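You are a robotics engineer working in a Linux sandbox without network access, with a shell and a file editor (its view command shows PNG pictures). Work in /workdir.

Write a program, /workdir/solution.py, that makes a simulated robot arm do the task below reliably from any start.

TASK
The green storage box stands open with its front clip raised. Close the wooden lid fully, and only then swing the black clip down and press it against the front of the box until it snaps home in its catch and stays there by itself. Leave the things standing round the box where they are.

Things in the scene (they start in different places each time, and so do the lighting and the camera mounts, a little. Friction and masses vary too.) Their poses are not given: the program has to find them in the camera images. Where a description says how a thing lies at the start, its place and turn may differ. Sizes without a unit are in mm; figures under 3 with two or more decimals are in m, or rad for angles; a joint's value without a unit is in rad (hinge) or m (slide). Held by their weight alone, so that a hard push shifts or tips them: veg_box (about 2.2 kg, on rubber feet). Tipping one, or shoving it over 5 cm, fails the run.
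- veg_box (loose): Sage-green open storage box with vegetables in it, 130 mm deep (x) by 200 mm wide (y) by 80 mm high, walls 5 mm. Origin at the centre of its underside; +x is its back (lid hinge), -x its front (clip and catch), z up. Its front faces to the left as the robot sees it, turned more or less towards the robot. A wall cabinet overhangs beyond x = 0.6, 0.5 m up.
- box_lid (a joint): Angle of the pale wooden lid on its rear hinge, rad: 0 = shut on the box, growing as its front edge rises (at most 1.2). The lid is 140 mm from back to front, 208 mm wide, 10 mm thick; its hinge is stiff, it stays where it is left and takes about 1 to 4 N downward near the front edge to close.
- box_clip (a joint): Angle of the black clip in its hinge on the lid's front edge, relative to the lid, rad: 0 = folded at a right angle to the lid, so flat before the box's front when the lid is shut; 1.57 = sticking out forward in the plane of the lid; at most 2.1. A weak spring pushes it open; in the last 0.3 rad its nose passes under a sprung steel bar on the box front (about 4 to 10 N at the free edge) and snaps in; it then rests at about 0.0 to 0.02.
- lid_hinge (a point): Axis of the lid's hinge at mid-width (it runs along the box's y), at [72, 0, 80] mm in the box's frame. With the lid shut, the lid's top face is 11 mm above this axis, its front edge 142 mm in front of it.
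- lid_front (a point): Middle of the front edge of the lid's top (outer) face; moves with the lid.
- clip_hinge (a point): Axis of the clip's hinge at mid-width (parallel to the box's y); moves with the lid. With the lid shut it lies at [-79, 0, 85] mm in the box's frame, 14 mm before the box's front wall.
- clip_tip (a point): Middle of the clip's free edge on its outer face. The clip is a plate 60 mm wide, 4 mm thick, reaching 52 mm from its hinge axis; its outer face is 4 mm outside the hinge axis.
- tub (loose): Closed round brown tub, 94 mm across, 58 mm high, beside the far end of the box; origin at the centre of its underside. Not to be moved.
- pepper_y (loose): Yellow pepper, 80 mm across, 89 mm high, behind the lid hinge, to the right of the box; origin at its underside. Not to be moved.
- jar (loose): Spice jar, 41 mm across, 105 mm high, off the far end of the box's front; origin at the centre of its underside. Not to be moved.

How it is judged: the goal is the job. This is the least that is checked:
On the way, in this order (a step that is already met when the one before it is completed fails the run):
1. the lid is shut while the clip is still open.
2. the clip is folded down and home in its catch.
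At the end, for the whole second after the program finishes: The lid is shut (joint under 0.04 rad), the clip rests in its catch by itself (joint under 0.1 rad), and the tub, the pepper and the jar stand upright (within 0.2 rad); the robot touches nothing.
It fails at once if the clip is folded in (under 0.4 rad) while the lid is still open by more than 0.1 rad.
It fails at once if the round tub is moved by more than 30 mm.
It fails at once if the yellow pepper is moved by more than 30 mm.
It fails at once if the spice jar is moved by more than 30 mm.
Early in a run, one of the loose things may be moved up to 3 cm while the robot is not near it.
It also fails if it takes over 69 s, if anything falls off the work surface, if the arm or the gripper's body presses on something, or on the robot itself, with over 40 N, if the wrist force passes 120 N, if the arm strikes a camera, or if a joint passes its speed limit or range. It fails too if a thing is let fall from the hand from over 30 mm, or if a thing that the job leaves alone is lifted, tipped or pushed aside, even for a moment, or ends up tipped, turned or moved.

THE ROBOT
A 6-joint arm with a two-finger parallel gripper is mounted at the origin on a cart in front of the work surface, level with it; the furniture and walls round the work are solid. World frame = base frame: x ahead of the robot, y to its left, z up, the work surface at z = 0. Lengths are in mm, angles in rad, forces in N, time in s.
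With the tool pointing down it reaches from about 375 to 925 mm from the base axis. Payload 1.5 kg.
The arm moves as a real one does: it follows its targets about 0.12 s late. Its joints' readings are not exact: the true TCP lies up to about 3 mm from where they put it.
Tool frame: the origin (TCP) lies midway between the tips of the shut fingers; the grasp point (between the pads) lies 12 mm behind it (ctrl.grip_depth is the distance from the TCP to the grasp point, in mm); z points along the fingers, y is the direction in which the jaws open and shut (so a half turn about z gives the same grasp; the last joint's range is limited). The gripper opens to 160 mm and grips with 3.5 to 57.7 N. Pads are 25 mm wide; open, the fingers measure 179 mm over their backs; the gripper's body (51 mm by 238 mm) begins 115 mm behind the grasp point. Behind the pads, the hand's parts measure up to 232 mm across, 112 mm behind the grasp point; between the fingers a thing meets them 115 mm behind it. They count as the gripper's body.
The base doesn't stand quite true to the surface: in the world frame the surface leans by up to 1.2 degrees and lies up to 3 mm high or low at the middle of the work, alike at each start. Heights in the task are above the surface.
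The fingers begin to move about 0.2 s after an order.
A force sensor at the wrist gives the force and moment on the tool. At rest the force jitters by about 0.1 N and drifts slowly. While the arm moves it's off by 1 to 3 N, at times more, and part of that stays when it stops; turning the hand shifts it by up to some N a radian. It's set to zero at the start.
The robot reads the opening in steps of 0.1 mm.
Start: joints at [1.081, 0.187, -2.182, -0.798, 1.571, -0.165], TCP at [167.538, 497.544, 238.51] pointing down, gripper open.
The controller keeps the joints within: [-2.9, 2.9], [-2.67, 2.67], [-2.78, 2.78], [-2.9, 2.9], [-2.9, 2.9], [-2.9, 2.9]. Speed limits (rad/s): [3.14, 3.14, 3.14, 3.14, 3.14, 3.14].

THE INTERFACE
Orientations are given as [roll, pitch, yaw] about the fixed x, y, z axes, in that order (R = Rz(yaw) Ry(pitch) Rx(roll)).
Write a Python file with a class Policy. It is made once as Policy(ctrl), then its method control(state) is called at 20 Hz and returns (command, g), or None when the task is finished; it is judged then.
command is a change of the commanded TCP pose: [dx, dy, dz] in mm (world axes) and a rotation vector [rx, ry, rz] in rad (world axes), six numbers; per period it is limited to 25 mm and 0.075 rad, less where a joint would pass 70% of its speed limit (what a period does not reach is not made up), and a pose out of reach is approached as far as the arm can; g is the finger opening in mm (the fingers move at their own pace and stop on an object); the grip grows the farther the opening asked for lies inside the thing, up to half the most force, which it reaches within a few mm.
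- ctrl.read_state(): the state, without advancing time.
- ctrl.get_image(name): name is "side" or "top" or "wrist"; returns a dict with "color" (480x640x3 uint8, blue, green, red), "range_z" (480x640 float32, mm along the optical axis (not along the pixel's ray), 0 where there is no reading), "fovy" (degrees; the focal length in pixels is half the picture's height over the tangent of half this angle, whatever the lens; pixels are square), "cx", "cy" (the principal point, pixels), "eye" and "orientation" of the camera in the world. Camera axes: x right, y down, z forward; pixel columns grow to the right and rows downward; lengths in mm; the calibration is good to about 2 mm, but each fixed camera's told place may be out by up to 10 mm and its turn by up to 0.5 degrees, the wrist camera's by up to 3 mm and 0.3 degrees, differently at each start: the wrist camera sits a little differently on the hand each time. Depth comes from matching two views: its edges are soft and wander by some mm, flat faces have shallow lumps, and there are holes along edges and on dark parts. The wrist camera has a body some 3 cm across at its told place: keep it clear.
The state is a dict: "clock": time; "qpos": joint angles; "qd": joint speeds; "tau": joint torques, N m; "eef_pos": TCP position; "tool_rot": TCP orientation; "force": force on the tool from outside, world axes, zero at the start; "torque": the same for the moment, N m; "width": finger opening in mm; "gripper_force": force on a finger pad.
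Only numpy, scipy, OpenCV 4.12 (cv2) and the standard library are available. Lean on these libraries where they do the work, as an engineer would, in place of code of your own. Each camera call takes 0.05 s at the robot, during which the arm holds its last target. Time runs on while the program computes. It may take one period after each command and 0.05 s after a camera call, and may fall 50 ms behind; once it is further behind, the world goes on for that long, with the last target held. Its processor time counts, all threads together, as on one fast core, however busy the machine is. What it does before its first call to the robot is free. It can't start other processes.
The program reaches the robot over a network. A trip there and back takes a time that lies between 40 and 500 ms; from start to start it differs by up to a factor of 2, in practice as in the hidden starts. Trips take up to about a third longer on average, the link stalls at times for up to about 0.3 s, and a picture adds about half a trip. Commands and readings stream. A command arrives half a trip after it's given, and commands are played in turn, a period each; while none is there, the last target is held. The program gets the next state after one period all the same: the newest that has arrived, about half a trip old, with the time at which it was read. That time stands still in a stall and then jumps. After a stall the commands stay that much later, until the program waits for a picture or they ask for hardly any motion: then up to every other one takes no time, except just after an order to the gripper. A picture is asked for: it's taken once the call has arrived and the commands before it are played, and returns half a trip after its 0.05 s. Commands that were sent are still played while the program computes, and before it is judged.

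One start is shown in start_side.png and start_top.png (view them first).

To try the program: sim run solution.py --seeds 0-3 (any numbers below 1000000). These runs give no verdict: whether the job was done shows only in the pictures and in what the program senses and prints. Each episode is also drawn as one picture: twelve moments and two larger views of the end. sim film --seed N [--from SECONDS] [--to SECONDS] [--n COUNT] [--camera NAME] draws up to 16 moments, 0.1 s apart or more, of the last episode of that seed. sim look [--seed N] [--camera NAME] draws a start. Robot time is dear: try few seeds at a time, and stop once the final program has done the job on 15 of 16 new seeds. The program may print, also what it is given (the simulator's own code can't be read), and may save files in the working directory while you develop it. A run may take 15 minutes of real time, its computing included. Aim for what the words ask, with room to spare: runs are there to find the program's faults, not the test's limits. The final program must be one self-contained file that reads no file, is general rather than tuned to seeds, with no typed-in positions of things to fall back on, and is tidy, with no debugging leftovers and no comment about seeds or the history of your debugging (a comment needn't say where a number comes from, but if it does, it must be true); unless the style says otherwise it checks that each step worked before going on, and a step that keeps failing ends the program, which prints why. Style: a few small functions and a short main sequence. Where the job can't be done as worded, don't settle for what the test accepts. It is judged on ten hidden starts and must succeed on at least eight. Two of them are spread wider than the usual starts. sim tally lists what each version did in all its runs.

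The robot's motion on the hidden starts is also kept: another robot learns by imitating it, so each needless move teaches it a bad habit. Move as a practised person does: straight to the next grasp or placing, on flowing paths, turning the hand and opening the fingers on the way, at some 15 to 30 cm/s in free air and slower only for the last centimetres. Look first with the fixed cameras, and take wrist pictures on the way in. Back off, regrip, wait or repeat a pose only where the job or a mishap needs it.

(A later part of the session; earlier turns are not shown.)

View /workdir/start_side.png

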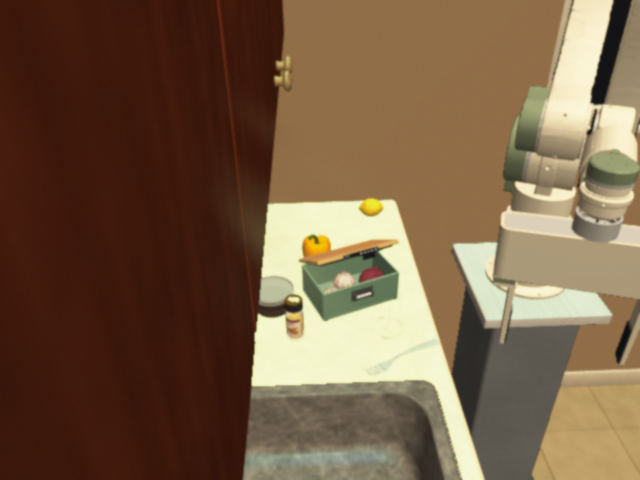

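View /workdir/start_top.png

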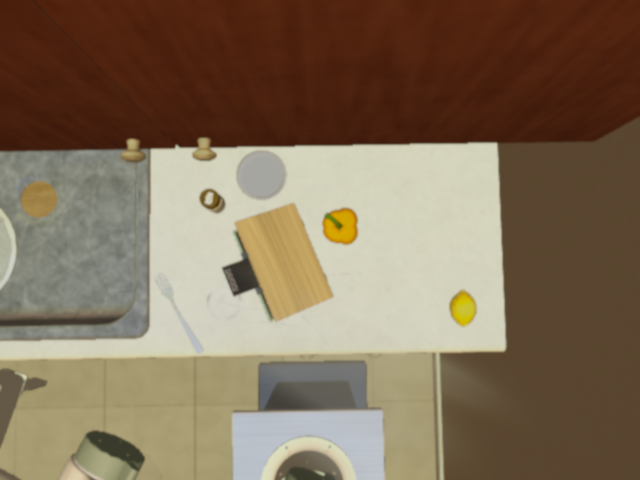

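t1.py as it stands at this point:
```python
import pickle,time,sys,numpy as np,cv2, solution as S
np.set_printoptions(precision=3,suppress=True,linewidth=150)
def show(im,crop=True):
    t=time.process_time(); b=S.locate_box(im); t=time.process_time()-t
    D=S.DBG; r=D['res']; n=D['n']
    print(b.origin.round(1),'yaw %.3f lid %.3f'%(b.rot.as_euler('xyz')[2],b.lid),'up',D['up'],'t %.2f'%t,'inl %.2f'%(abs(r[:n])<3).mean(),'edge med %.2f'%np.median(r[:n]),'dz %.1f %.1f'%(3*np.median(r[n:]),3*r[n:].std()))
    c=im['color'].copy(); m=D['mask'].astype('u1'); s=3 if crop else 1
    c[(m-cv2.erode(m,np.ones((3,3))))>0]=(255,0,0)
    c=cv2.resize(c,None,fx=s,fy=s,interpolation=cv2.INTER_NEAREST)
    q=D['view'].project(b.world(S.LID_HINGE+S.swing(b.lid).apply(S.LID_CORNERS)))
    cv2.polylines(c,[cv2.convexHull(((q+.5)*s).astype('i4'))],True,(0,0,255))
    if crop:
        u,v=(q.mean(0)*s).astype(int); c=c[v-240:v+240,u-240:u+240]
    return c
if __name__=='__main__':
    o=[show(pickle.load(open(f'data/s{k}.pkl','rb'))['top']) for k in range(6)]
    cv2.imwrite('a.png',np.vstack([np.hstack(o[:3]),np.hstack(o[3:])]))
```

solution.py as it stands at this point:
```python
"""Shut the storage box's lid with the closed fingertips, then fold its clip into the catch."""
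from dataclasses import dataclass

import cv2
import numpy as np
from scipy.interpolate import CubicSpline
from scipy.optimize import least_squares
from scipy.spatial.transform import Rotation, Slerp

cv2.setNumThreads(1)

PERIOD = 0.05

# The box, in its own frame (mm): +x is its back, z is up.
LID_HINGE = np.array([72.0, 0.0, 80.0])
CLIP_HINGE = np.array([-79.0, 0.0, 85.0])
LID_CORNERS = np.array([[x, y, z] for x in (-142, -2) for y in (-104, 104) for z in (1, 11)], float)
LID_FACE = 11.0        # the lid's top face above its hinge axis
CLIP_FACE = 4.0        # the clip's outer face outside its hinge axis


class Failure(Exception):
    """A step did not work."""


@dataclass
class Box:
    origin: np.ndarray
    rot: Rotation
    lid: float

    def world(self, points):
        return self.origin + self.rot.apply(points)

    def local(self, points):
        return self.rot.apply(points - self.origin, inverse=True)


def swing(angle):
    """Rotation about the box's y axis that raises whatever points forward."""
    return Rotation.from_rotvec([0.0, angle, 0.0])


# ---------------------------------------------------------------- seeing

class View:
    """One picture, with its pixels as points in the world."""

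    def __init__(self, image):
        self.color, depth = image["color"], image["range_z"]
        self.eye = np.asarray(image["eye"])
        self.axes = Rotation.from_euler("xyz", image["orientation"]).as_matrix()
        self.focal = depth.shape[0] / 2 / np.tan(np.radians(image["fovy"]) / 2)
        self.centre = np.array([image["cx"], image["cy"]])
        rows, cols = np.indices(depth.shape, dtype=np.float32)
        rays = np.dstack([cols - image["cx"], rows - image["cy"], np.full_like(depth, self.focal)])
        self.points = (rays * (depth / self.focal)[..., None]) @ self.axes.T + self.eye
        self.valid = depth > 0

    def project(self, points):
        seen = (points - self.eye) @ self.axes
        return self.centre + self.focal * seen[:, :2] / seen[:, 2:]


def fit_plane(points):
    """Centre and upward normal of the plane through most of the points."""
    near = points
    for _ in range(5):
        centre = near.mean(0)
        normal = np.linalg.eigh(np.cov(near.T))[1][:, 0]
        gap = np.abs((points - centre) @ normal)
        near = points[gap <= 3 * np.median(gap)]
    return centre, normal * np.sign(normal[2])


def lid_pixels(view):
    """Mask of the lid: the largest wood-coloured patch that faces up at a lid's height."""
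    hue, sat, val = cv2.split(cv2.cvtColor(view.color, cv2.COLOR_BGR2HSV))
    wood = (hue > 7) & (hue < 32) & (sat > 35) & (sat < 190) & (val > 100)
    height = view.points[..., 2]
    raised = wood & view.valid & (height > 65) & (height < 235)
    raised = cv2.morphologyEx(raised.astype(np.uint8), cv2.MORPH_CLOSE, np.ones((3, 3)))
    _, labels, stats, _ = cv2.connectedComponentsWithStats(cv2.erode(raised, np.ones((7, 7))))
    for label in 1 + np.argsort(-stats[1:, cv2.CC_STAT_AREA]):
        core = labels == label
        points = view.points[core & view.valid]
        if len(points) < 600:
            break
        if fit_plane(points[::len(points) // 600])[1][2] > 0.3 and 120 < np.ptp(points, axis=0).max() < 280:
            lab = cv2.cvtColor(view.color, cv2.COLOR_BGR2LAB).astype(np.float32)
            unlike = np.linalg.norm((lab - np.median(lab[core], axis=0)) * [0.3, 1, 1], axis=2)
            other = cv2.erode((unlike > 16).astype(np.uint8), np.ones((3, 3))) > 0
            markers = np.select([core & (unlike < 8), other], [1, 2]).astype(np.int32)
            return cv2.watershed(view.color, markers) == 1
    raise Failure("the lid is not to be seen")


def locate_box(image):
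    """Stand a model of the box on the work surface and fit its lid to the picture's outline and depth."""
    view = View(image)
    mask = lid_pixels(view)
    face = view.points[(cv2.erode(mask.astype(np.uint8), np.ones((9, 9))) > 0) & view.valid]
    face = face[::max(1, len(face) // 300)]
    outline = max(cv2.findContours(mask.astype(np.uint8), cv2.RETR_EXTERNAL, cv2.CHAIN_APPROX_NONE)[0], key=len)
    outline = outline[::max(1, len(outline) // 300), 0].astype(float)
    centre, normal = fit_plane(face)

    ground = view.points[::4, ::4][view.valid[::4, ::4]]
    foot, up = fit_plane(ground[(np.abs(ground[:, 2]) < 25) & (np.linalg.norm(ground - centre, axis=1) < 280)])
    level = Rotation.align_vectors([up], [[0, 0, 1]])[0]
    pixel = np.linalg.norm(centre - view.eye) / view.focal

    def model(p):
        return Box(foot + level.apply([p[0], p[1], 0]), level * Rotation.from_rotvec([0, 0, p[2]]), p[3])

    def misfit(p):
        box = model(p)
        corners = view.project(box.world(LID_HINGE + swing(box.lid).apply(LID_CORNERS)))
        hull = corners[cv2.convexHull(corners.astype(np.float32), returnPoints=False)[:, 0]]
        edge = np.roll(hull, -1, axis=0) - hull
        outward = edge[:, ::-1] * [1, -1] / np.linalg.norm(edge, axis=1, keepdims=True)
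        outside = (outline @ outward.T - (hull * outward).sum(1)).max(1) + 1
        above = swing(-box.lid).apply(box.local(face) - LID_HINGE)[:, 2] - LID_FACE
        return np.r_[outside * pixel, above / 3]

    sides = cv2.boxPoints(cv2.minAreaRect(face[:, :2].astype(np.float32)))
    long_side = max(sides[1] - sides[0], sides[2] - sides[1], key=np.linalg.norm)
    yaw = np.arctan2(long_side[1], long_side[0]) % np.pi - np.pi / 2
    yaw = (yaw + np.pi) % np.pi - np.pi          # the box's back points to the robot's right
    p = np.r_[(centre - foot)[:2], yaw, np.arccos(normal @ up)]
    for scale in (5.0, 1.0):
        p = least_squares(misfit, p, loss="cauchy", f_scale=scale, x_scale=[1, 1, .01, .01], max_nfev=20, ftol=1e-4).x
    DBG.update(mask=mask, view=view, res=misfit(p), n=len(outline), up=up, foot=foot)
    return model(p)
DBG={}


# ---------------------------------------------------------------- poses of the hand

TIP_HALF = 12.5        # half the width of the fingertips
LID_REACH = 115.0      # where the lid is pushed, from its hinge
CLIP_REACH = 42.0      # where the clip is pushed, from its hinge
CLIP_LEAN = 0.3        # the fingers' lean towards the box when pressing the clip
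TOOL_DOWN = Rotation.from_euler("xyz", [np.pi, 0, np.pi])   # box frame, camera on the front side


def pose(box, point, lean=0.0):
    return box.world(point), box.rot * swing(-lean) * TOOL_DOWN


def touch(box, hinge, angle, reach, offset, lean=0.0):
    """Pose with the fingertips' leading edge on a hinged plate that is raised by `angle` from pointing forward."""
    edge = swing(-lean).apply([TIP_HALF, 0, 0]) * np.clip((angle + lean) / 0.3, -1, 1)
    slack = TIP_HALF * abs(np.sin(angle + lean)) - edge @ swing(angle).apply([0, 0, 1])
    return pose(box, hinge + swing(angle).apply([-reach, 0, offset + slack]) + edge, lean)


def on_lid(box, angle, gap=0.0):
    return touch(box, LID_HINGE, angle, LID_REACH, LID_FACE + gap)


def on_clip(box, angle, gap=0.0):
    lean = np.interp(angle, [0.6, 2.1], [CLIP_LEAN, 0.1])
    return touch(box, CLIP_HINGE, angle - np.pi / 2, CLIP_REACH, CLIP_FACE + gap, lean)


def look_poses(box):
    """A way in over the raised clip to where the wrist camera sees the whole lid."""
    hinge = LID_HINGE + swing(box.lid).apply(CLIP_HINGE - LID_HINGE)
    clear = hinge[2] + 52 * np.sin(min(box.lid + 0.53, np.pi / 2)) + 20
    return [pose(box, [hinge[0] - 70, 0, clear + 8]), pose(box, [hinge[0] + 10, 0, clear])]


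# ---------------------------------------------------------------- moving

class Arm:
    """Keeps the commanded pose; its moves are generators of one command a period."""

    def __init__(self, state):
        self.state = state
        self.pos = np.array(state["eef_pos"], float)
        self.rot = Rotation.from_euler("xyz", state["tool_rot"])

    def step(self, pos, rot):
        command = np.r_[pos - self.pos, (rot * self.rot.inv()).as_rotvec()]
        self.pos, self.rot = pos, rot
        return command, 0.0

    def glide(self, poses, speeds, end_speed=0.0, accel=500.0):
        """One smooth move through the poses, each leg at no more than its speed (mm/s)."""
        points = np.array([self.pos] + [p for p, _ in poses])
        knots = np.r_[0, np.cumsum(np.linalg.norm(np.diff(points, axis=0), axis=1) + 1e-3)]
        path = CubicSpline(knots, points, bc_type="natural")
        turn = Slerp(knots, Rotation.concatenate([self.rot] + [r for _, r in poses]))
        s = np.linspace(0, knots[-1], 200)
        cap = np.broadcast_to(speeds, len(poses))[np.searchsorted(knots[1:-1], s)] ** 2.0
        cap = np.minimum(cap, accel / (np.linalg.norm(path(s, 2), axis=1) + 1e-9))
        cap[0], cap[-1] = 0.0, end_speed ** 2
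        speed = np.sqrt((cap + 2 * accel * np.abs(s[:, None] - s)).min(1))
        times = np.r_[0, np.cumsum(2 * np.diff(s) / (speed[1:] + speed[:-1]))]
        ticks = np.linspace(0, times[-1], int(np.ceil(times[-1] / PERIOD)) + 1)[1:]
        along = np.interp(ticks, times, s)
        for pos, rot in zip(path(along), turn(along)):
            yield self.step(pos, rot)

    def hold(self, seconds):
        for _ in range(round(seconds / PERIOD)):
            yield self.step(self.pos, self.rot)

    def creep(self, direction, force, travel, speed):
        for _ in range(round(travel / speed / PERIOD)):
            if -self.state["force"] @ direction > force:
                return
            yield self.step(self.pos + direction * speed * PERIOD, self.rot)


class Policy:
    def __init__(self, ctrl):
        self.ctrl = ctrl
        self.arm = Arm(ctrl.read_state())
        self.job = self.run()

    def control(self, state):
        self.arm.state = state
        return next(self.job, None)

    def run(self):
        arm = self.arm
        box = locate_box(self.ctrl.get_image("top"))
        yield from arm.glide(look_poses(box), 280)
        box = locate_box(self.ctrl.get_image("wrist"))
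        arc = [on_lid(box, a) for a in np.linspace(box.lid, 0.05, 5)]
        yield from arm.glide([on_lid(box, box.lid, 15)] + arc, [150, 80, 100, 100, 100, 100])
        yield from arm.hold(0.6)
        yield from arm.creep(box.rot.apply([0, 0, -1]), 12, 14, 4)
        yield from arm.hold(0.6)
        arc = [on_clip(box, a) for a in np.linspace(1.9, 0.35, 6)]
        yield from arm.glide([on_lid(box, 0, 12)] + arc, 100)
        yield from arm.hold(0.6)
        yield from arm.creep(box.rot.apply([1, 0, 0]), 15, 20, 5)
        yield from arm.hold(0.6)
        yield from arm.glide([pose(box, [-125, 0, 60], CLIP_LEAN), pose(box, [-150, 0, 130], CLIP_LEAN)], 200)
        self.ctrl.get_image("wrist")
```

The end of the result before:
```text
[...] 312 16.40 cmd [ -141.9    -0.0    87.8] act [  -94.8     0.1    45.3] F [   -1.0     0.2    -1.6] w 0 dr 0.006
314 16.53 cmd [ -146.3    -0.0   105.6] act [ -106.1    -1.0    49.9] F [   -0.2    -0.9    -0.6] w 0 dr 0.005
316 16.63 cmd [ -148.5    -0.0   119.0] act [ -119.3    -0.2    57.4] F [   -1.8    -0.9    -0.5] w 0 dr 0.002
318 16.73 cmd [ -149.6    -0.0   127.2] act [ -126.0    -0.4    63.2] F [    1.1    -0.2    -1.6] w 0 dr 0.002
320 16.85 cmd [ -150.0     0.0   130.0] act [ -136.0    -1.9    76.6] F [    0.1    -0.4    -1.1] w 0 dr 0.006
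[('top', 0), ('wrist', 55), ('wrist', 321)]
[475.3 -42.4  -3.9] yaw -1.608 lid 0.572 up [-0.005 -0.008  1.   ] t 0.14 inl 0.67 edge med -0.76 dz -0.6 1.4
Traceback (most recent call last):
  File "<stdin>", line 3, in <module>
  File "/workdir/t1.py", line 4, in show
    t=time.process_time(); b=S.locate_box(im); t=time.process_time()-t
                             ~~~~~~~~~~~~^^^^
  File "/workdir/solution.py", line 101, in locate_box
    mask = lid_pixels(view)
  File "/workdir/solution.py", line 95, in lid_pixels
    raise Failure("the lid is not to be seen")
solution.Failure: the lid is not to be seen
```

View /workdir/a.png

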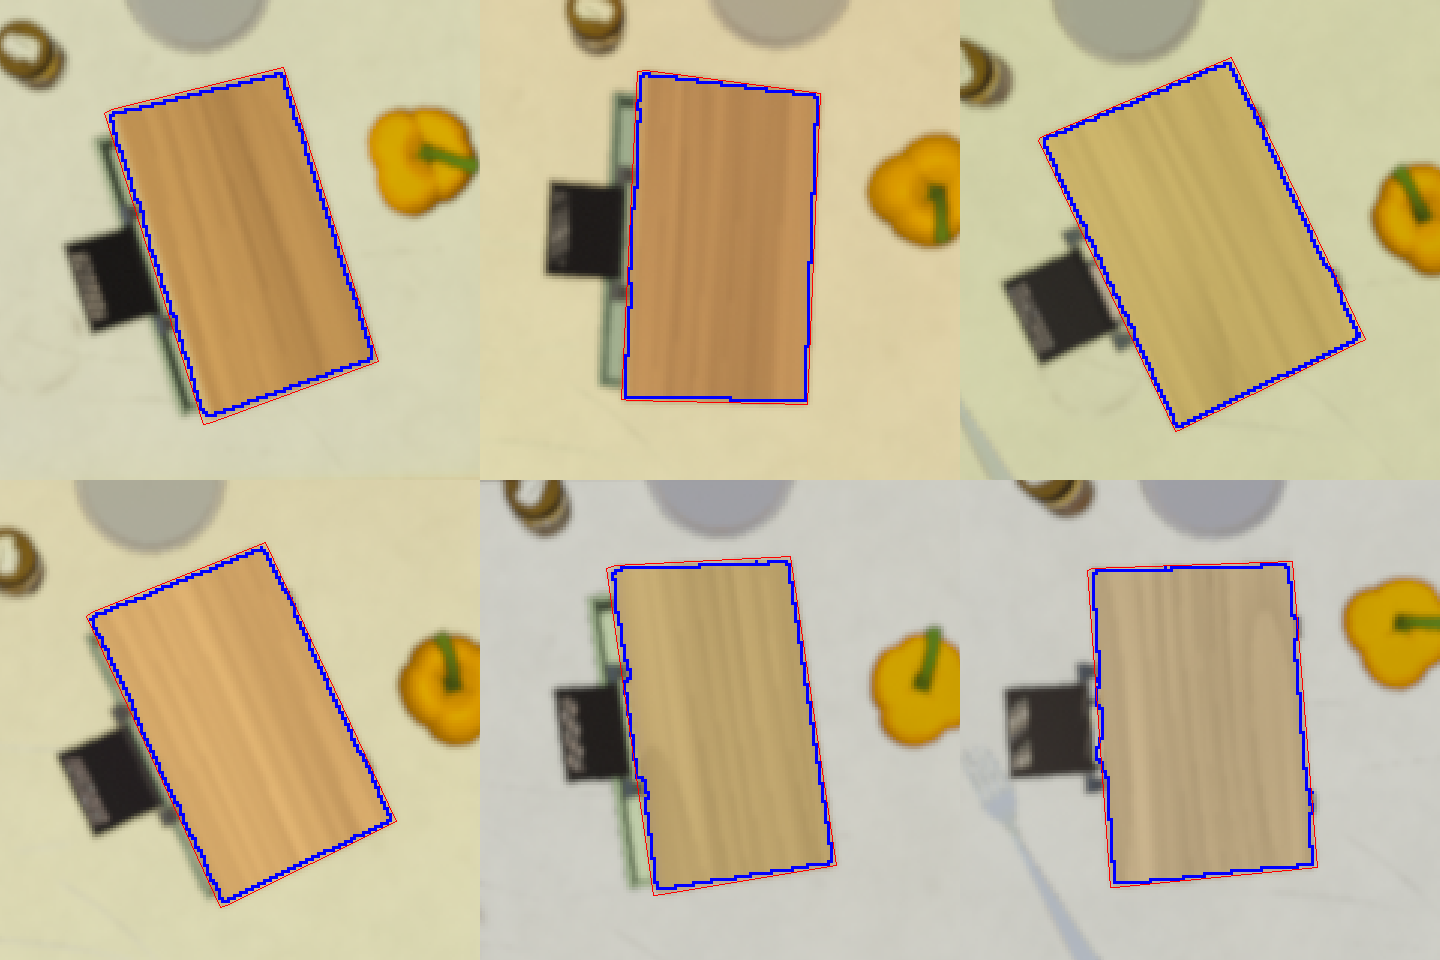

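```bash
cd /workdir; sim film --seed 0 --from 11.5 --to 17.5 --n 12 --camera wrist; sim film --seed 0 --from 11.5 --to 18.5 --n 4 --camera top; python3 - <<'E'
import pickle,cv2,numpy as np,t1
L=pickle.load(open('logs/480_-39.pkl','rb'))
o=[t1.show(L['im'][1][2],False),L['im'][2][2]['color']]
d=[cv2.applyColorMap(np.clip(L['im'][k][2]['range_z']/2,0,255).astype('u1'),cv2.COLORMAP_TURBO) for k in (1,2)]
cv2.imwrite('a.png',np.vstack([np.hstack(o),np.hstack(d)]))
E
```

View /workdir/a.png

```text
picture: /workdir/pics/part_0_0.png
picture: /workdir/pics/part_1_0.png
[475.3 -42.4  -3.9] yaw -1.608 lid 0.572 up [-0.005 -0.008  1.   ] t 0.14 inl 0.67 edge med -0.76 dz -0.6 1.4
```

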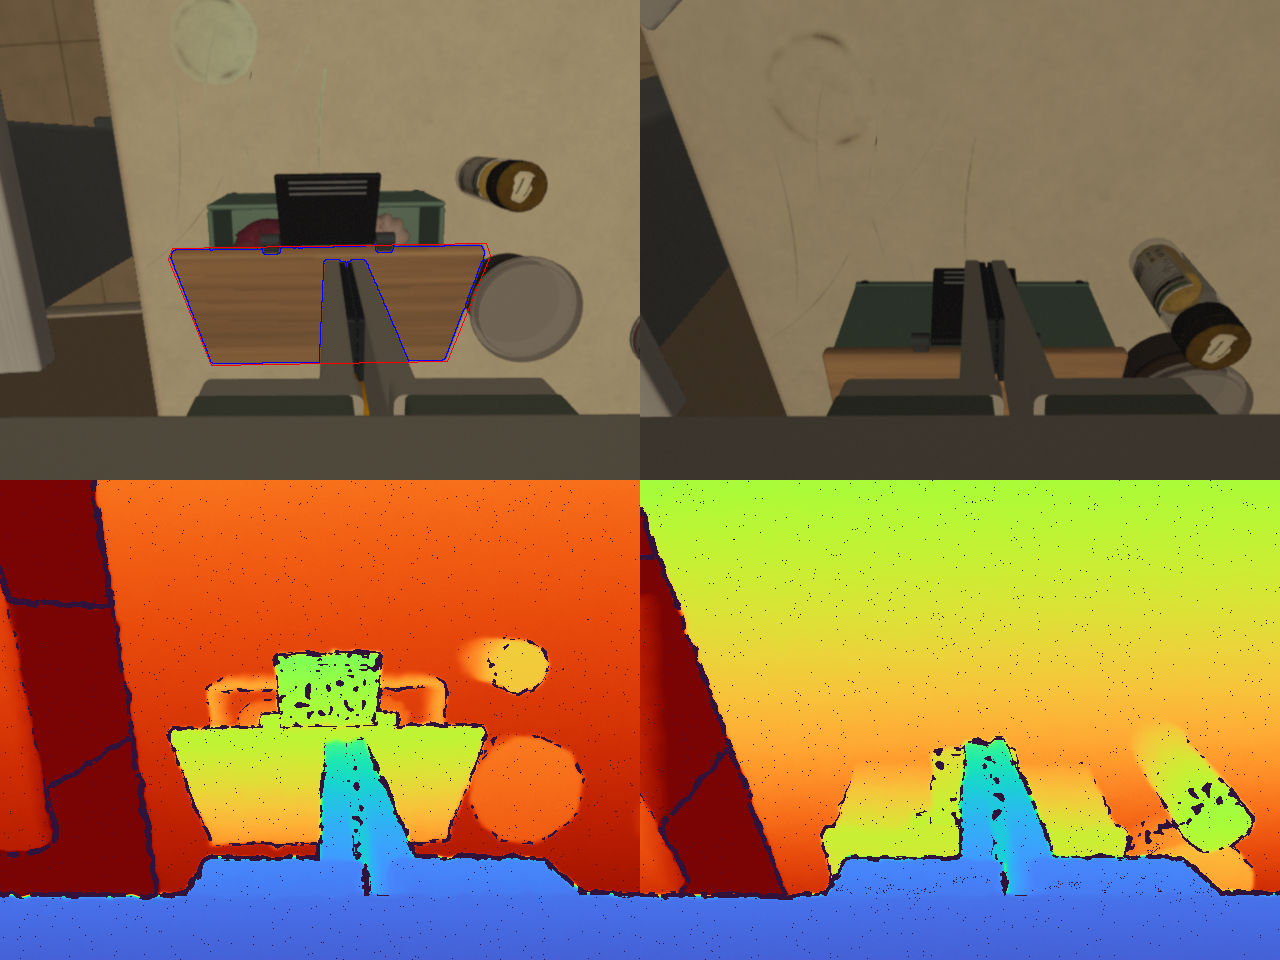

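View /workdir/pics/part_0_0.png

View /workdir/pics/part_1_0.png

```bash
cd /workdir; cat > prof.py <<'E'
import pickle,sys,numpy as np,cv2,solution as S
from scipy.spatial.transform import Rotation as R
L=pickle.load(open(f'logs/{sys.argv[1]}.pkl','rb')); o,q,l=L['box'][1]; b=S.Box(o,R.from_quat(q),l)
out=[]
for n,i,im in L['im']:
    if n!='wrist': continue
    v=S.View(im); P=b.local(v.points[v.valid]); C=v.color[v.valid]
    img=np.full((900,900,3),255,'u1'); s=3
    for k,col in (((abs(P[:,1])<95)&(abs(P[:,1])>50),(0,160,0)),(abs(P[:,1])<26,(0,0,0))):
        u=((P[k,0]+200)*s).astype(int); w=(899-(P[k,2]+20)*s).astype(int); ok=(u>=0)&(u<900)&(w>=0)&(w<900); img[w[ok],u[ok]]=col
    T=lambda x,z:(int((x+200)*s),int(899-(z+20)*s))
    cv2.rectangle(img,T(-65,0),T(65,80),(0,0,255)); cv2.rectangle(img,T(-70,81),T(70,91),(0,0,255)); cv2.rectangle(img,T(-83,85),T(-79,33),(255,0,0))
    out.append(img)
cv2.imwrite('b.png',np.hstack(out))
E
python3 prof.py 480_-39
```

View /workdir/b.png

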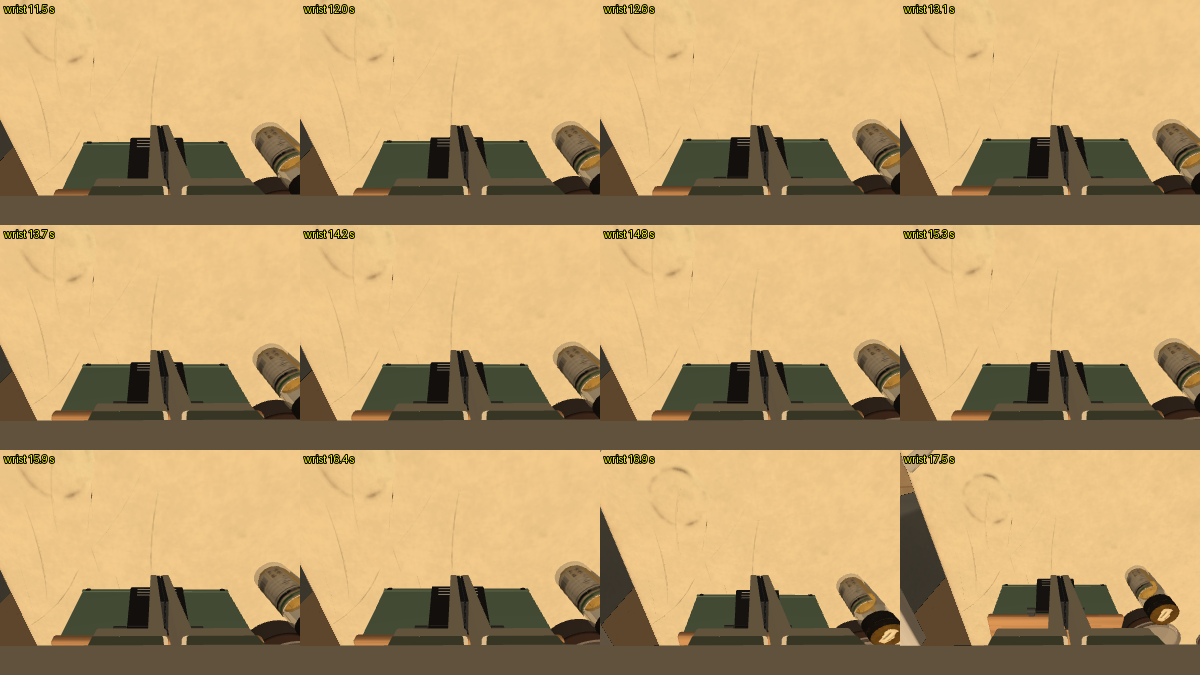

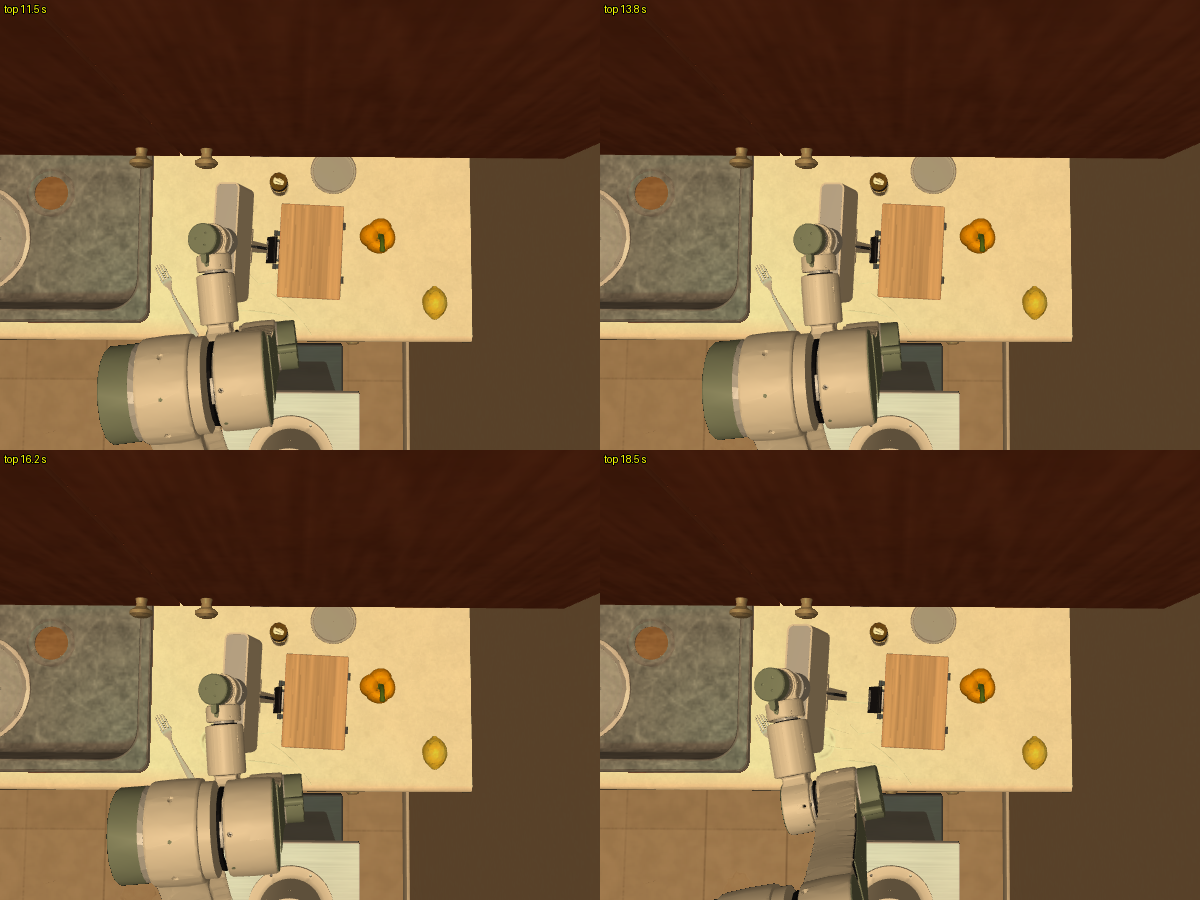

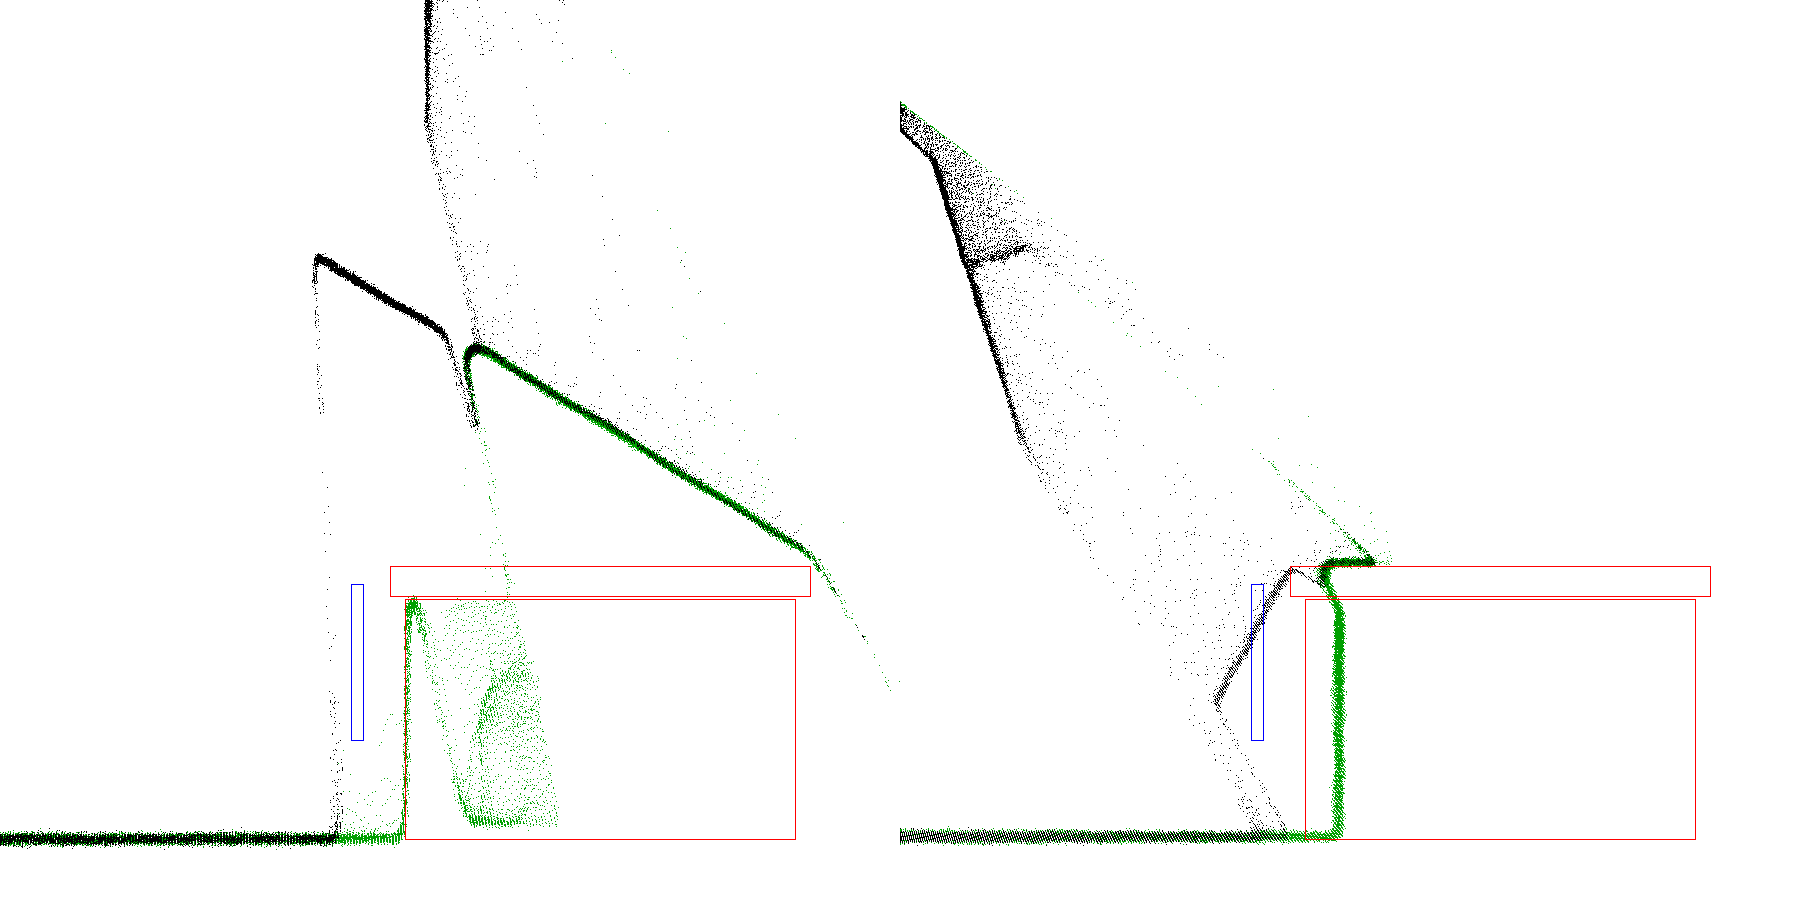

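```bash
cd /workdir; cat > kin.py <<'E'
import pickle,glob,numpy as np
from scipy.spatial.transform import Rotation as R
from scipy.optimize import least_squares
def fk(q,p,all=False):
    d1,a1,a2,a3,d4,d5,d6=p
    e=np.array([np.cos(q[0]),np.sin(q[0]),0]); t=np.array([-e[1],e[0],0]); z=np.array([0,0,1.])
    d=lambda a:e*np.sin(a)+z*np.cos(a)
    A=q[1];B=A-q[2];C=B+q[3]
    sh=z*d1+a1*e; el=sh+a2*d(A); w1=el+a3*d(B)+d4*t; w2=w1+d5*d(C)
    tz=d(C+np.pi/2)*np.sin(q[4])+SG*t*np.cos(q[4])
    return (sh,el,w1,w2,w2+d6*tz,tz) if all else np.r_[w2+d6*tz,100*tz]
st=[s for f in glob.glob('logs/*.pkl') for s,_,_ in pickle.load(open(f,'rb'))['st'][::5]]
best=None
for SG in (1,-1):
    f=lambda p:np.concatenate([fk(s['qpos'],p)-np.r_[s['eef_pos'],100*R.from_euler('xyz',s['tool_rot']).as_matrix()[:,2]] for s in st])
    r=least_squares(f,[300,0,500,400,86,200,280.])
    if best is None or r.cost<best[0]: best=(r.cost,SG,r.x,r.fun.std())
_,SG,PAR,sd=best
if __name__=='__main__':
    np.set_printoptions(precision=2,suppress=True); print(SG,PAR,sd)
    Q=np.array([s['qpos'] for s in st]);print(Q.min(0),Q.max(0))
    for r_,z,lean in [(375,0,0),(375,40,0),(375,100,0),(375,240,0),(350,40,0),(330,40,0),(350,40,.1),(400,40,.1),(450,40,0),(350,40,-.15)]:
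        tz=np.array([np.sin(lean),0,-np.cos(lean)])
        s=least_squares(lambda q:fk(np.r_[q,0],PAR)-np.r_[r_,0,z,100*tz],[-.2,0,-2.4,-.9,1.57]); a=fk(np.r_[s.x,0],PAR,True)
        print(r_,z,lean,s.x,round(s.cost,2),'w1',a[2],np.linalg.norm(a[2]-a[0]).round())
E
python3 kin.py
```

```text
-1 [339.56   0.   420.47 333.94  86.33 206.47 275.17] 6.420579230101435e-13
[-0.29  0.09 -2.47 -1.56  1.28 -1.82] [ 1.08  0.76 -2.18 -0.79  1.59 -0.17]
375 0 0 [-0.23  1.1  -2.75 -2.28  1.57] 0.0 w1 [174.08  47.53 275.17] 192.0
375 40 0 [-0.23  0.89 -2.78 -2.1   1.57] 0.0 w1 [174.08  47.53 315.17] 182.0
375 100 0 [-0.23  0.51 -2.77 -1.72  1.57] 0.0 w1 [174.08  47.53 375.17] 184.0
375 240 0 [-0.23 -0.18 -2.55 -0.79  1.57] 0.0 w1 [174.08  47.53 515.17] 252.0
350 40 0 [-0.25  1.01 -2.86 -2.3   1.57] 0.0 w1 [149.91  50.93 315.17] 160.0
330 40 0 [-0.26  2.41 -3.34 -4.18  1.57] 0.0 w1 [130.72  54.01 315.17] 144.0
350 40 0.1 [-0.27  2.6  -3.34 -4.47  1.6 ] 0.0 w1 [124.52  55.01 293.93] 144.0
400 40 0.1 [-0.23  1.02 -2.77 -2.31  1.59] 0.0 w1 [172.63  47.62 293.74] 185.0
450 40 0 [-0.19  0.76 -2.55 -1.73  1.57] 0.0 w1 [247.37  39.61 315.17] 252.0
350 40 -0.15 [-0.22  0.69 -2.73 -1.7   1.54] 0.0 w1 [191.9   45.09 342.19] 197.0
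```

```bash
cd /workdir; cat > solution.py <<'E'
"""Shut the storage box's lid with the closed fingertips, then fold its clip into the catch.

Lengths are in mm, angles in rad, forces in N, times in s.
"""
from dataclasses import dataclass, replace

import cv2
import numpy as np
from scipy.interpolate import CubicSpline
from scipy.optimize import least_squares
from scipy.spatial.transform import Rotation, Slerp

cv2.setNumThreads(1)

PERIOD = 0.05
TRIES = 3

# The box, in its own frame: +x is its back, z is up.
FRONT_WALL = -65.0
LID_HINGE = np.array([72.0, 0.0, 80.0])
LID_FACE = 11.0        # the lid's top face, above its hinge axis
LID_TOP = LID_HINGE[2] + LID_FACE
LID_CORNERS = np.array([[x, y, z] for x in (-142, -2) for y in (-104, 104) for z in (1, 11)], float)
CLIP_HINGE = np.array([-79.0, 0.0, 85.0])
CLIP_FACE = 4.0        # the clip's outer face, outside its hinge axis
CLIP_LENGTH = 52.0
CLIP_WIDEST = 2.1

# The hand.
TOOL_DOWN = Rotation.from_euler("xyz", [np.pi, 0, np.pi])   # in the box's frame, camera to the front
TIP_HALF = 12.5        # half the width of the fingertips
HAND_RANGE = 215.0     # the wrist camera sees the hand itself nearer than this
HAND_LENGTH = 275.0    # from the TCP to the wrist
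WRIST_RADIUS = 400.0   # a wrist this far from the base axis keeps the elbow off its limit

# The pushes.
LID_REACH = 108.0      # from the lid's hinge to the fingertips
LID_FORCE = 9.0        # more than the stiff hinge can resist
CLIP_LEAN = 0.15       # lean of the fingers towards the box, so that only their tips meet the clip
CLIP_PRELOAD = 2.0     # aim this far past home, as the wrist gives under load


class Failure(Exception):
    """A step did not work."""


@dataclass
class Box:
    origin: np.ndarray
    rot: Rotation
    lid: float

    def world(self, points):
        return self.origin + self.rot.apply(points)

    def local(self, points):
        return self.rot.apply(points - self.origin, inverse=True)


def swing(angle):
    """Rotation about the box's y axis that raises whatever points forward."""
    return Rotation.from_rotvec([0.0, angle, 0.0])


# ---------------------------------------------------------------- seeing

def shrink(mask, size):
    return cv2.erode(mask.astype(np.uint8), np.ones((size, size))) > 0


def thin(points, count=300):
    return points[::max(1, len(points) // count)]


class View:
    """One picture, with its pixels as points in the world."""

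    def __init__(self, image):
        self.color, depth = image["color"], image["range_z"]
        self.eye = np.asarray(image["eye"])
        self.axes = Rotation.from_euler("xyz", image["orientation"]).as_matrix()
        self.focal = depth.shape[0] / 2 / np.tan(np.radians(image["fovy"]) / 2)
        self.centre = np.array([image["cx"], image["cy"]])
        rows, cols = np.indices(depth.shape, dtype=np.float32)
        rays = np.dstack([cols - image["cx"], rows - image["cy"], np.full_like(depth, self.focal)])
        self.points = (rays * (depth / self.focal)[..., None]) @ self.axes.T + self.eye
        self.clear = shrink((depth == 0) | (depth > HAND_RANGE), 15)
        self.valid = self.clear & (depth > 0)

    def project(self, points):
        seen = (points - self.eye) @ self.axes
        return self.centre + self.focal * seen[:, :2] / seen[:, 2:]


def fit_plane(points):
    """Centre and upward normal of the plane through most of the points."""
    near = points
    for _ in range(5):
        centre = near.mean(0)
        normal = np.linalg.eigh(np.cov(near.T))[1][:, 0]
        gap = np.abs((points - centre) @ normal)
        near = points[gap <= 3 * np.median(gap)]
    return centre, normal * np.sign(normal[2])


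def lid_pixels(view):
    """Mask of the lid: a wood-coloured patch of its size and height that faces up, grown to its edges."""
    hue, sat, val = cv2.split(cv2.cvtColor(view.color, cv2.COLOR_BGR2HSV))
    height = view.points[..., 2]
    wood = (hue > 7) & (hue < 32) & (sat > 35) & (sat < 195) & (val > 50)
    wood = (wood & view.valid & (height > 72) & (height < 235)).astype(np.uint8)
    wood = shrink(cv2.morphologyEx(wood, cv2.MORPH_CLOSE, np.ones((3, 3))), 7)
    _, labels, stats, _ = cv2.connectedComponentsWithStats(wood.astype(np.uint8))
    areas = stats[:, cv2.CC_STAT_AREA]
    cores = np.zeros_like(wood)
    for label in 1 + np.flatnonzero(areas[1:] > 600):
        points = thin(view.points[(labels == label) & view.valid])
        if fit_plane(points)[1][2] > 0.3 and 70 < np.ptp(points, axis=0).max() < 280:
            cores |= labels == label
    if not cores.any():
        raise Failure("the lid is not to be seen")
    lab = cv2.cvtColor(view.color, cv2.COLOR_BGR2LAB).astype(np.float32)
    unlike = np.linalg.norm((lab - np.median(lab[cores], axis=0)) * np.float32([0.3, 1, 1]), axis=2)
    other = shrink(unlike > 16, 3) | shrink(view.valid & (height < 40), 9) | ~view.clear
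    markers = np.select([other, cores & (unlike < 8)], [2, 1]).astype(np.int32)
    return cv2.watershed(view.color, markers) == 1


def locate_box(image):
    """Stand a model of the box on the work surface and fit its lid to the picture's outline and depth."""
    view = View(image)
    mask = lid_pixels(view)
    face = thin(view.points[shrink(mask, 9) & view.valid])
    outline = thin(np.argwhere(mask & ~shrink(mask, 3) & shrink(view.clear, 9))[:, ::-1])
    centre, normal = fit_plane(face)
    ground = view.points[::4, ::4][view.valid[::4, ::4]]
    foot, up = fit_plane(ground[(np.abs(ground[:, 2]) < 25) & (np.linalg.norm(ground - centre, axis=1) < 280)])
    level = Rotation.align_vectors([up], [[0, 0, 1]])[0]
    pixel = np.linalg.norm(centre - view.eye) / view.focal

    def model(x, y, yaw, lid):
        return Box(foot + level.apply([x, y, 0]), level * Rotation.from_rotvec([0, 0, yaw]), lid)

    def misfit(params):
        box = model(*params)
        corners = view.project(box.world(LID_HINGE + swing(box.lid).apply(LID_CORNERS)))
        hull = cv2.convexHull(corners.astype(np.float32))
        inside = [cv2.pointPolygonTest(hull, p, True) for p in outline.tolist()]
        above = swing(-box.lid).apply(box.local(face) - LID_HINGE)[:, 2] - LID_FACE
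        return np.r_[(np.array(inside) - 1) * pixel, above / 3]

    sides = cv2.boxPoints(cv2.minAreaRect(face[:, :2].astype(np.float32)))
    along = max(sides[1] - sides[0], sides[2] - sides[1], key=np.linalg.norm)
    yaw = np.arctan(along[1] / along[0]) - np.pi / 2      # the box's back is to the robot's right
    params = np.r_[(sides.mean(0) - foot[:2]), yaw, np.arccos(normal @ up)]
    for scale in (5.0, 1.0):
        params = least_squares(misfit, params, loss="cauchy", f_scale=scale, x_scale=[1, 1, 0.01, 0.01],
                               diff_step=1e-3, ftol=1e-3, max_nfev=20).x
    DBG.update(mask=mask, view=view, res=misfit(params), n=len(outline), up=up, foot=foot)
    if np.mean(np.abs(misfit(params)[:len(outline)]) < 5) < 0.6:
        raise Failure("what looks like the lid does not have its shape")
    return model(*params)
DBG={}


def inspect_front(image, box):
    """The box with its place and lid measured anew from its front, and the angle of its clip."""
    view = View(image)
    x, y, z = box.local(view.points[view.valid]).T
    beside = (np.abs(y) > 45) & (np.abs(y) < 90) & (np.abs(x - FRONT_WALL) < 35)
    wall, lid = beside & (z > 20) & (z < 65), beside & (z > 84) & (z < 150)
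    if min(wall.sum(), lid.sum()) < 50:
        raise Failure("the front of the box is not to be seen")
    shift = np.median(x[wall]) - FRONT_WALL
    ahead, below = CLIP_HINGE[0] + shift - x, CLIP_HINGE[2] - z
    reach = np.hypot(ahead, below)
    clip = (np.abs(y) < 27) & (ahead > -3) & (reach > 25) & (reach < CLIP_LENGTH - 3)
    if clip.sum() < 30:
        raise Failure("the clip is not to be seen")
    clip_angle = np.median(np.arctan2(ahead, below)[clip] - np.arcsin(CLIP_FACE / reach[clip]))
    lid_angle = np.median((z[lid] - LID_TOP) / (LID_HINGE[0] + shift - x[lid]))
    print('inspect',shift,lid_angle,clip_angle,wall.sum(),lid.sum(),clip.sum())
    return Box(box.world([shift, 0, 0]), box.rot, lid_angle), clip_angle


# ---------------------------------------------------------------- poses of the hand

def pose(box, point, lean=0.0):
    """Fingertips at a point of the box's frame; near the base, the hand tips outward to stay in reach."""
    rot = swing(-lean) * TOOL_DOWN
    wrist = box.world(point - rot.apply([0, 0, HAND_LENGTH]))
    roll = max(0.0, WRIST_RADIUS - np.hypot(*wrist[:2])) / HAND_LENGTH
    return box.world(point), box.rot * Rotation.from_rotvec([-roll, 0, 0]) * rot


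def on_plate(hinge, angle, reach, offset, lean=0.0):
    """TCP with the fingertips resting on a hinged plate that is raised by `angle` from pointing forward."""
    return hinge + swing(angle).apply([-reach, 0, offset + TIP_HALF * abs(np.sin(angle + lean))])


def on_lid(box, angle, gap=0.0):
    return pose(box, on_plate(LID_HINGE, angle, LID_REACH, LID_FACE + gap))


def on_clip(box, angle, reach, gap=0.0):
    return pose(box, on_plate(CLIP_HINGE, angle - np.pi / 2, reach, CLIP_FACE + gap, CLIP_LEAN), CLIP_LEAN)


def over_lid(box):
    """Above where the lid is pushed, clear of the clip however high it stands."""
    hinge = LID_HINGE + swing(box.lid).apply(CLIP_HINGE - LID_HINGE)
    tip = hinge[2] + CLIP_LENGTH * np.sin(min(box.lid + CLIP_WIDEST - np.pi / 2, np.pi / 2))
    return pose(box, [on_plate(LID_HINGE, box.lid, LID_REACH, LID_FACE)[0], 0, tip + 22])


# ---------------------------------------------------------------- moving

class Arm:
    """Keeps the commanded pose. Its moves are generators of one command a period, with the fingers shut."""

    def __init__(self, ctrl):
        self.ctrl = ctrl
        self.lag = 0.0
        self.settle()

    def settle(self):
        """At rest: go on from where the arm really is."""
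        self.state = self.ctrl.read_state()
        self.pos = np.array(self.state["eef_pos"], float)
        self.rot = Rotation.from_euler("xyz", self.state["tool_rot"])

    def look(self, camera, measure, *args):
        """Measure something in a new picture; the wait for it tells how late the readings are."""
        asked = self.state["clock"]
        result = measure(self.ctrl.get_image(camera), *args)
        self.settle()
        self.lag = self.state["clock"] - asked
        print('lag',self.lag,self.state['qd'].round(3))
        return result

    def step(self, pos, rot):
        command = np.r_[pos - self.pos, (rot * self.rot.inv()).as_rotvec()]
        self.pos, self.rot = pos, rot
        return command, 0.0

    def glide(self, poses, speeds, accel=500.0):
        """One smooth move through the poses, each leg at no more than its speed (mm/s)."""
        points = np.array([self.pos] + [p for p, _ in poses])
        knots = np.r_[0, np.cumsum(np.linalg.norm(np.diff(points, axis=0), axis=1) + 1e-3)]
        path = CubicSpline(knots, points, bc_type="natural")
        turn = Slerp(knots, Rotation.concatenate([self.rot] + [r for _, r in poses]))
        s = np.linspace(0, knots[-1], 200)
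        cap = np.broadcast_to(speeds, len(poses))[np.searchsorted(knots[1:-1], s)] ** 2.0
        cap = np.minimum(cap, accel / (np.linalg.norm(path(s, 2), axis=1) + 1e-9))
        cap[[0, -1]] = 0.0
        speed = np.sqrt((cap + 2 * accel * np.abs(s[:, None] - s)).min(1))
        times = np.r_[0, np.cumsum(2 * np.diff(s) / (speed[1:] + speed[:-1]))]
        ticks = np.linspace(0, times[-1], int(np.ceil(times[-1] / PERIOD)) + 1)[1:]
        along = np.interp(ticks, times, s)
        for pos, rot in zip(path(along), turn(along)):
            yield self.step(pos, rot)

    def hold(self, seconds):
        for _ in range(round(seconds / PERIOD)):
            yield self.step(self.pos, self.rot)

    def creep(self, direction, travel, until):
        """Edge on until a condition holds, so slowly that late readings cost little overshoot."""
        stride = np.clip(1.3 / max(self.lag, PERIOD), 2.0, 6.0) * PERIOD
        for _ in range(round(travel / stride)):
            if until(self.state):
                return True
            yield self.step(self.pos + direction * stride, self.rot)
        return False


# ---------------------------------------------------------------- the job

def shut_lid(arm, box):
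    """Push the lid along its arc until it is felt to rest on the box; returns the box at the height felt."""
    up = box.rot.apply([0, 0, 1])

    def gap(state):
        return box.local(state["eef_pos"])[2] - LID_TOP

    def stopped(state):
        return state["force"] @ up > (LID_FORCE if gap(state) < 5 else 3 * LID_FORCE)

    for _ in range(TRIES):
        yield from arm.glide([over_lid(box)], 280)
        box = arm.look("wrist", locate_box)
        arc = [on_lid(box, angle, 1.5) for angle in np.linspace(max(box.lid, 0.1), 0, 4)]
        yield from arm.glide([on_lid(box, max(box.lid, 0.1), 18)] + arc, [200, 90, 130, 130, 80])
        if (yield from arm.creep(-up, 9, stopped)) and abs(gap(arm.state)) < 5:
            print('gap',gap(arm.state))
            return replace(box, origin=box.world([0, 0, gap(arm.state)]), lid=0.0)
    raise Failure("the lid does not come to rest on the box")


def latch_clip(arm, box):
    """Sweep the clip down and press it home, then back away and see that it stays.

    The catch can resist more than the box's feet do. So the fingertips slide down to the
    clip's free edge as they press: that gives the most leverage and bears down on the feet.
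    """
    way_in = [on_lid(box, 0, 12), on_clip(box, 1.9, 30), on_clip(box, 1.45, 38), on_clip(box, 1.0, 41)]
    for attempt in range(TRIES):
        press = [on_clip(box, 0.65, 43), on_clip(box, 0.33, 45), on_clip(box, 0.15, 48),
                 on_clip(box, 0, 51, -CLIP_PRELOAD * (1 + attempt))]
        yield from arm.glide(way_in + press, [150] * len(way_in) + [120, 90, 30, 25])
        yield from arm.hold(0.25)
        yield from arm.glide([pose(box, [-112, 0, 55], CLIP_LEAN), pose(box, [-115, 0, 140], CLIP_LEAN)], 200)
        box, clip = arm.look("wrist", inspect_front, box)
        if box.lid > 0.03:
            raise Failure(f"the lid has come open again by {box.lid:.2f} rad")
        if clip < 0.1:
            return
        way_in = [on_clip(box, 1.45, 38), on_clip(box, 1.0, 41)]
    raise Failure(f"the clip does not stay in its catch: it stands at {clip:.2f} rad")


def job(arm):
    try:
        box = arm.look("top", locate_box)
        box = yield from shut_lid(arm, box)
        yield from latch_clip(arm, box)
        print("Done: the lid is shut and the clip is home.")
    except Failure as why:
        print(f"Stopped: {why}.")


class Policy:
    def __init__(self, ctrl):
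        self.arm = Arm(ctrl)
        self.job = job(self.arm)

    def control(self, state):
        self.arm.state = state
        return next(self.job, None)
E
python3 t1.py; python3 - <<'E'
import pickle,cv2,numpy as np,t1,solution as S
L=pickle.load(open('logs/480_-39.pkl','rb'))
cv2.imwrite('a.png',t1.show(L['im'][1][2],False))
S.inspect_front(L['im'][2][2],S.locate_box(L['im'][1][2]))
E
```

```text
[450.3  35.8   4.3] yaw -1.289 lid 0.631 up [-0.021 -0.011  1.   ] t 0.14 inl 1.00 edge med 0.90 dz -1.6 4.1
[479.7 -39.1  -9.4] yaw -1.619 lid 0.588 up [-0.008 -0.008  1.   ] t 0.05 inl 1.00 edge med 0.07 dz 0.9 4.0
[452.2 104.5 -10.4] yaw -1.144 lid 0.339 up [-0.001 -0.015  1.   ] t 0.04 inl 1.00 edge med 0.54 dz -0.7 4.4
[482.8 -80.1  -0.5] yaw -1.150 lid 0.435 up [-0.012  0.     1.   ] t 0.04 inl 1.00 edge med 0.61 dz -0.7 3.8
[506.6 -10.  -11.6] yaw -1.460 lid 0.607 up [-0.011 -0.019  1.   ] t 0.04 inl 0.97 edge med 0.66 dz -1.1 3.7
[459.  145.6 -10.4] yaw -1.508 lid 0.429 up [-0.017 -0.008  1.   ] t 0.04 inl 0.98 edge med 0.46 dz -0.7 3.9
[472.5 -42.4  -3.9] yaw -1.606 lid 0.573 up [-0.005 -0.008  1.   ] t 0.14 inl 0.84 edge med 0.49 dz -0.6 1.2
inspect 11.242827999835093 0.0037582434807631104 0.5200255531111395 4066 2497 592
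```

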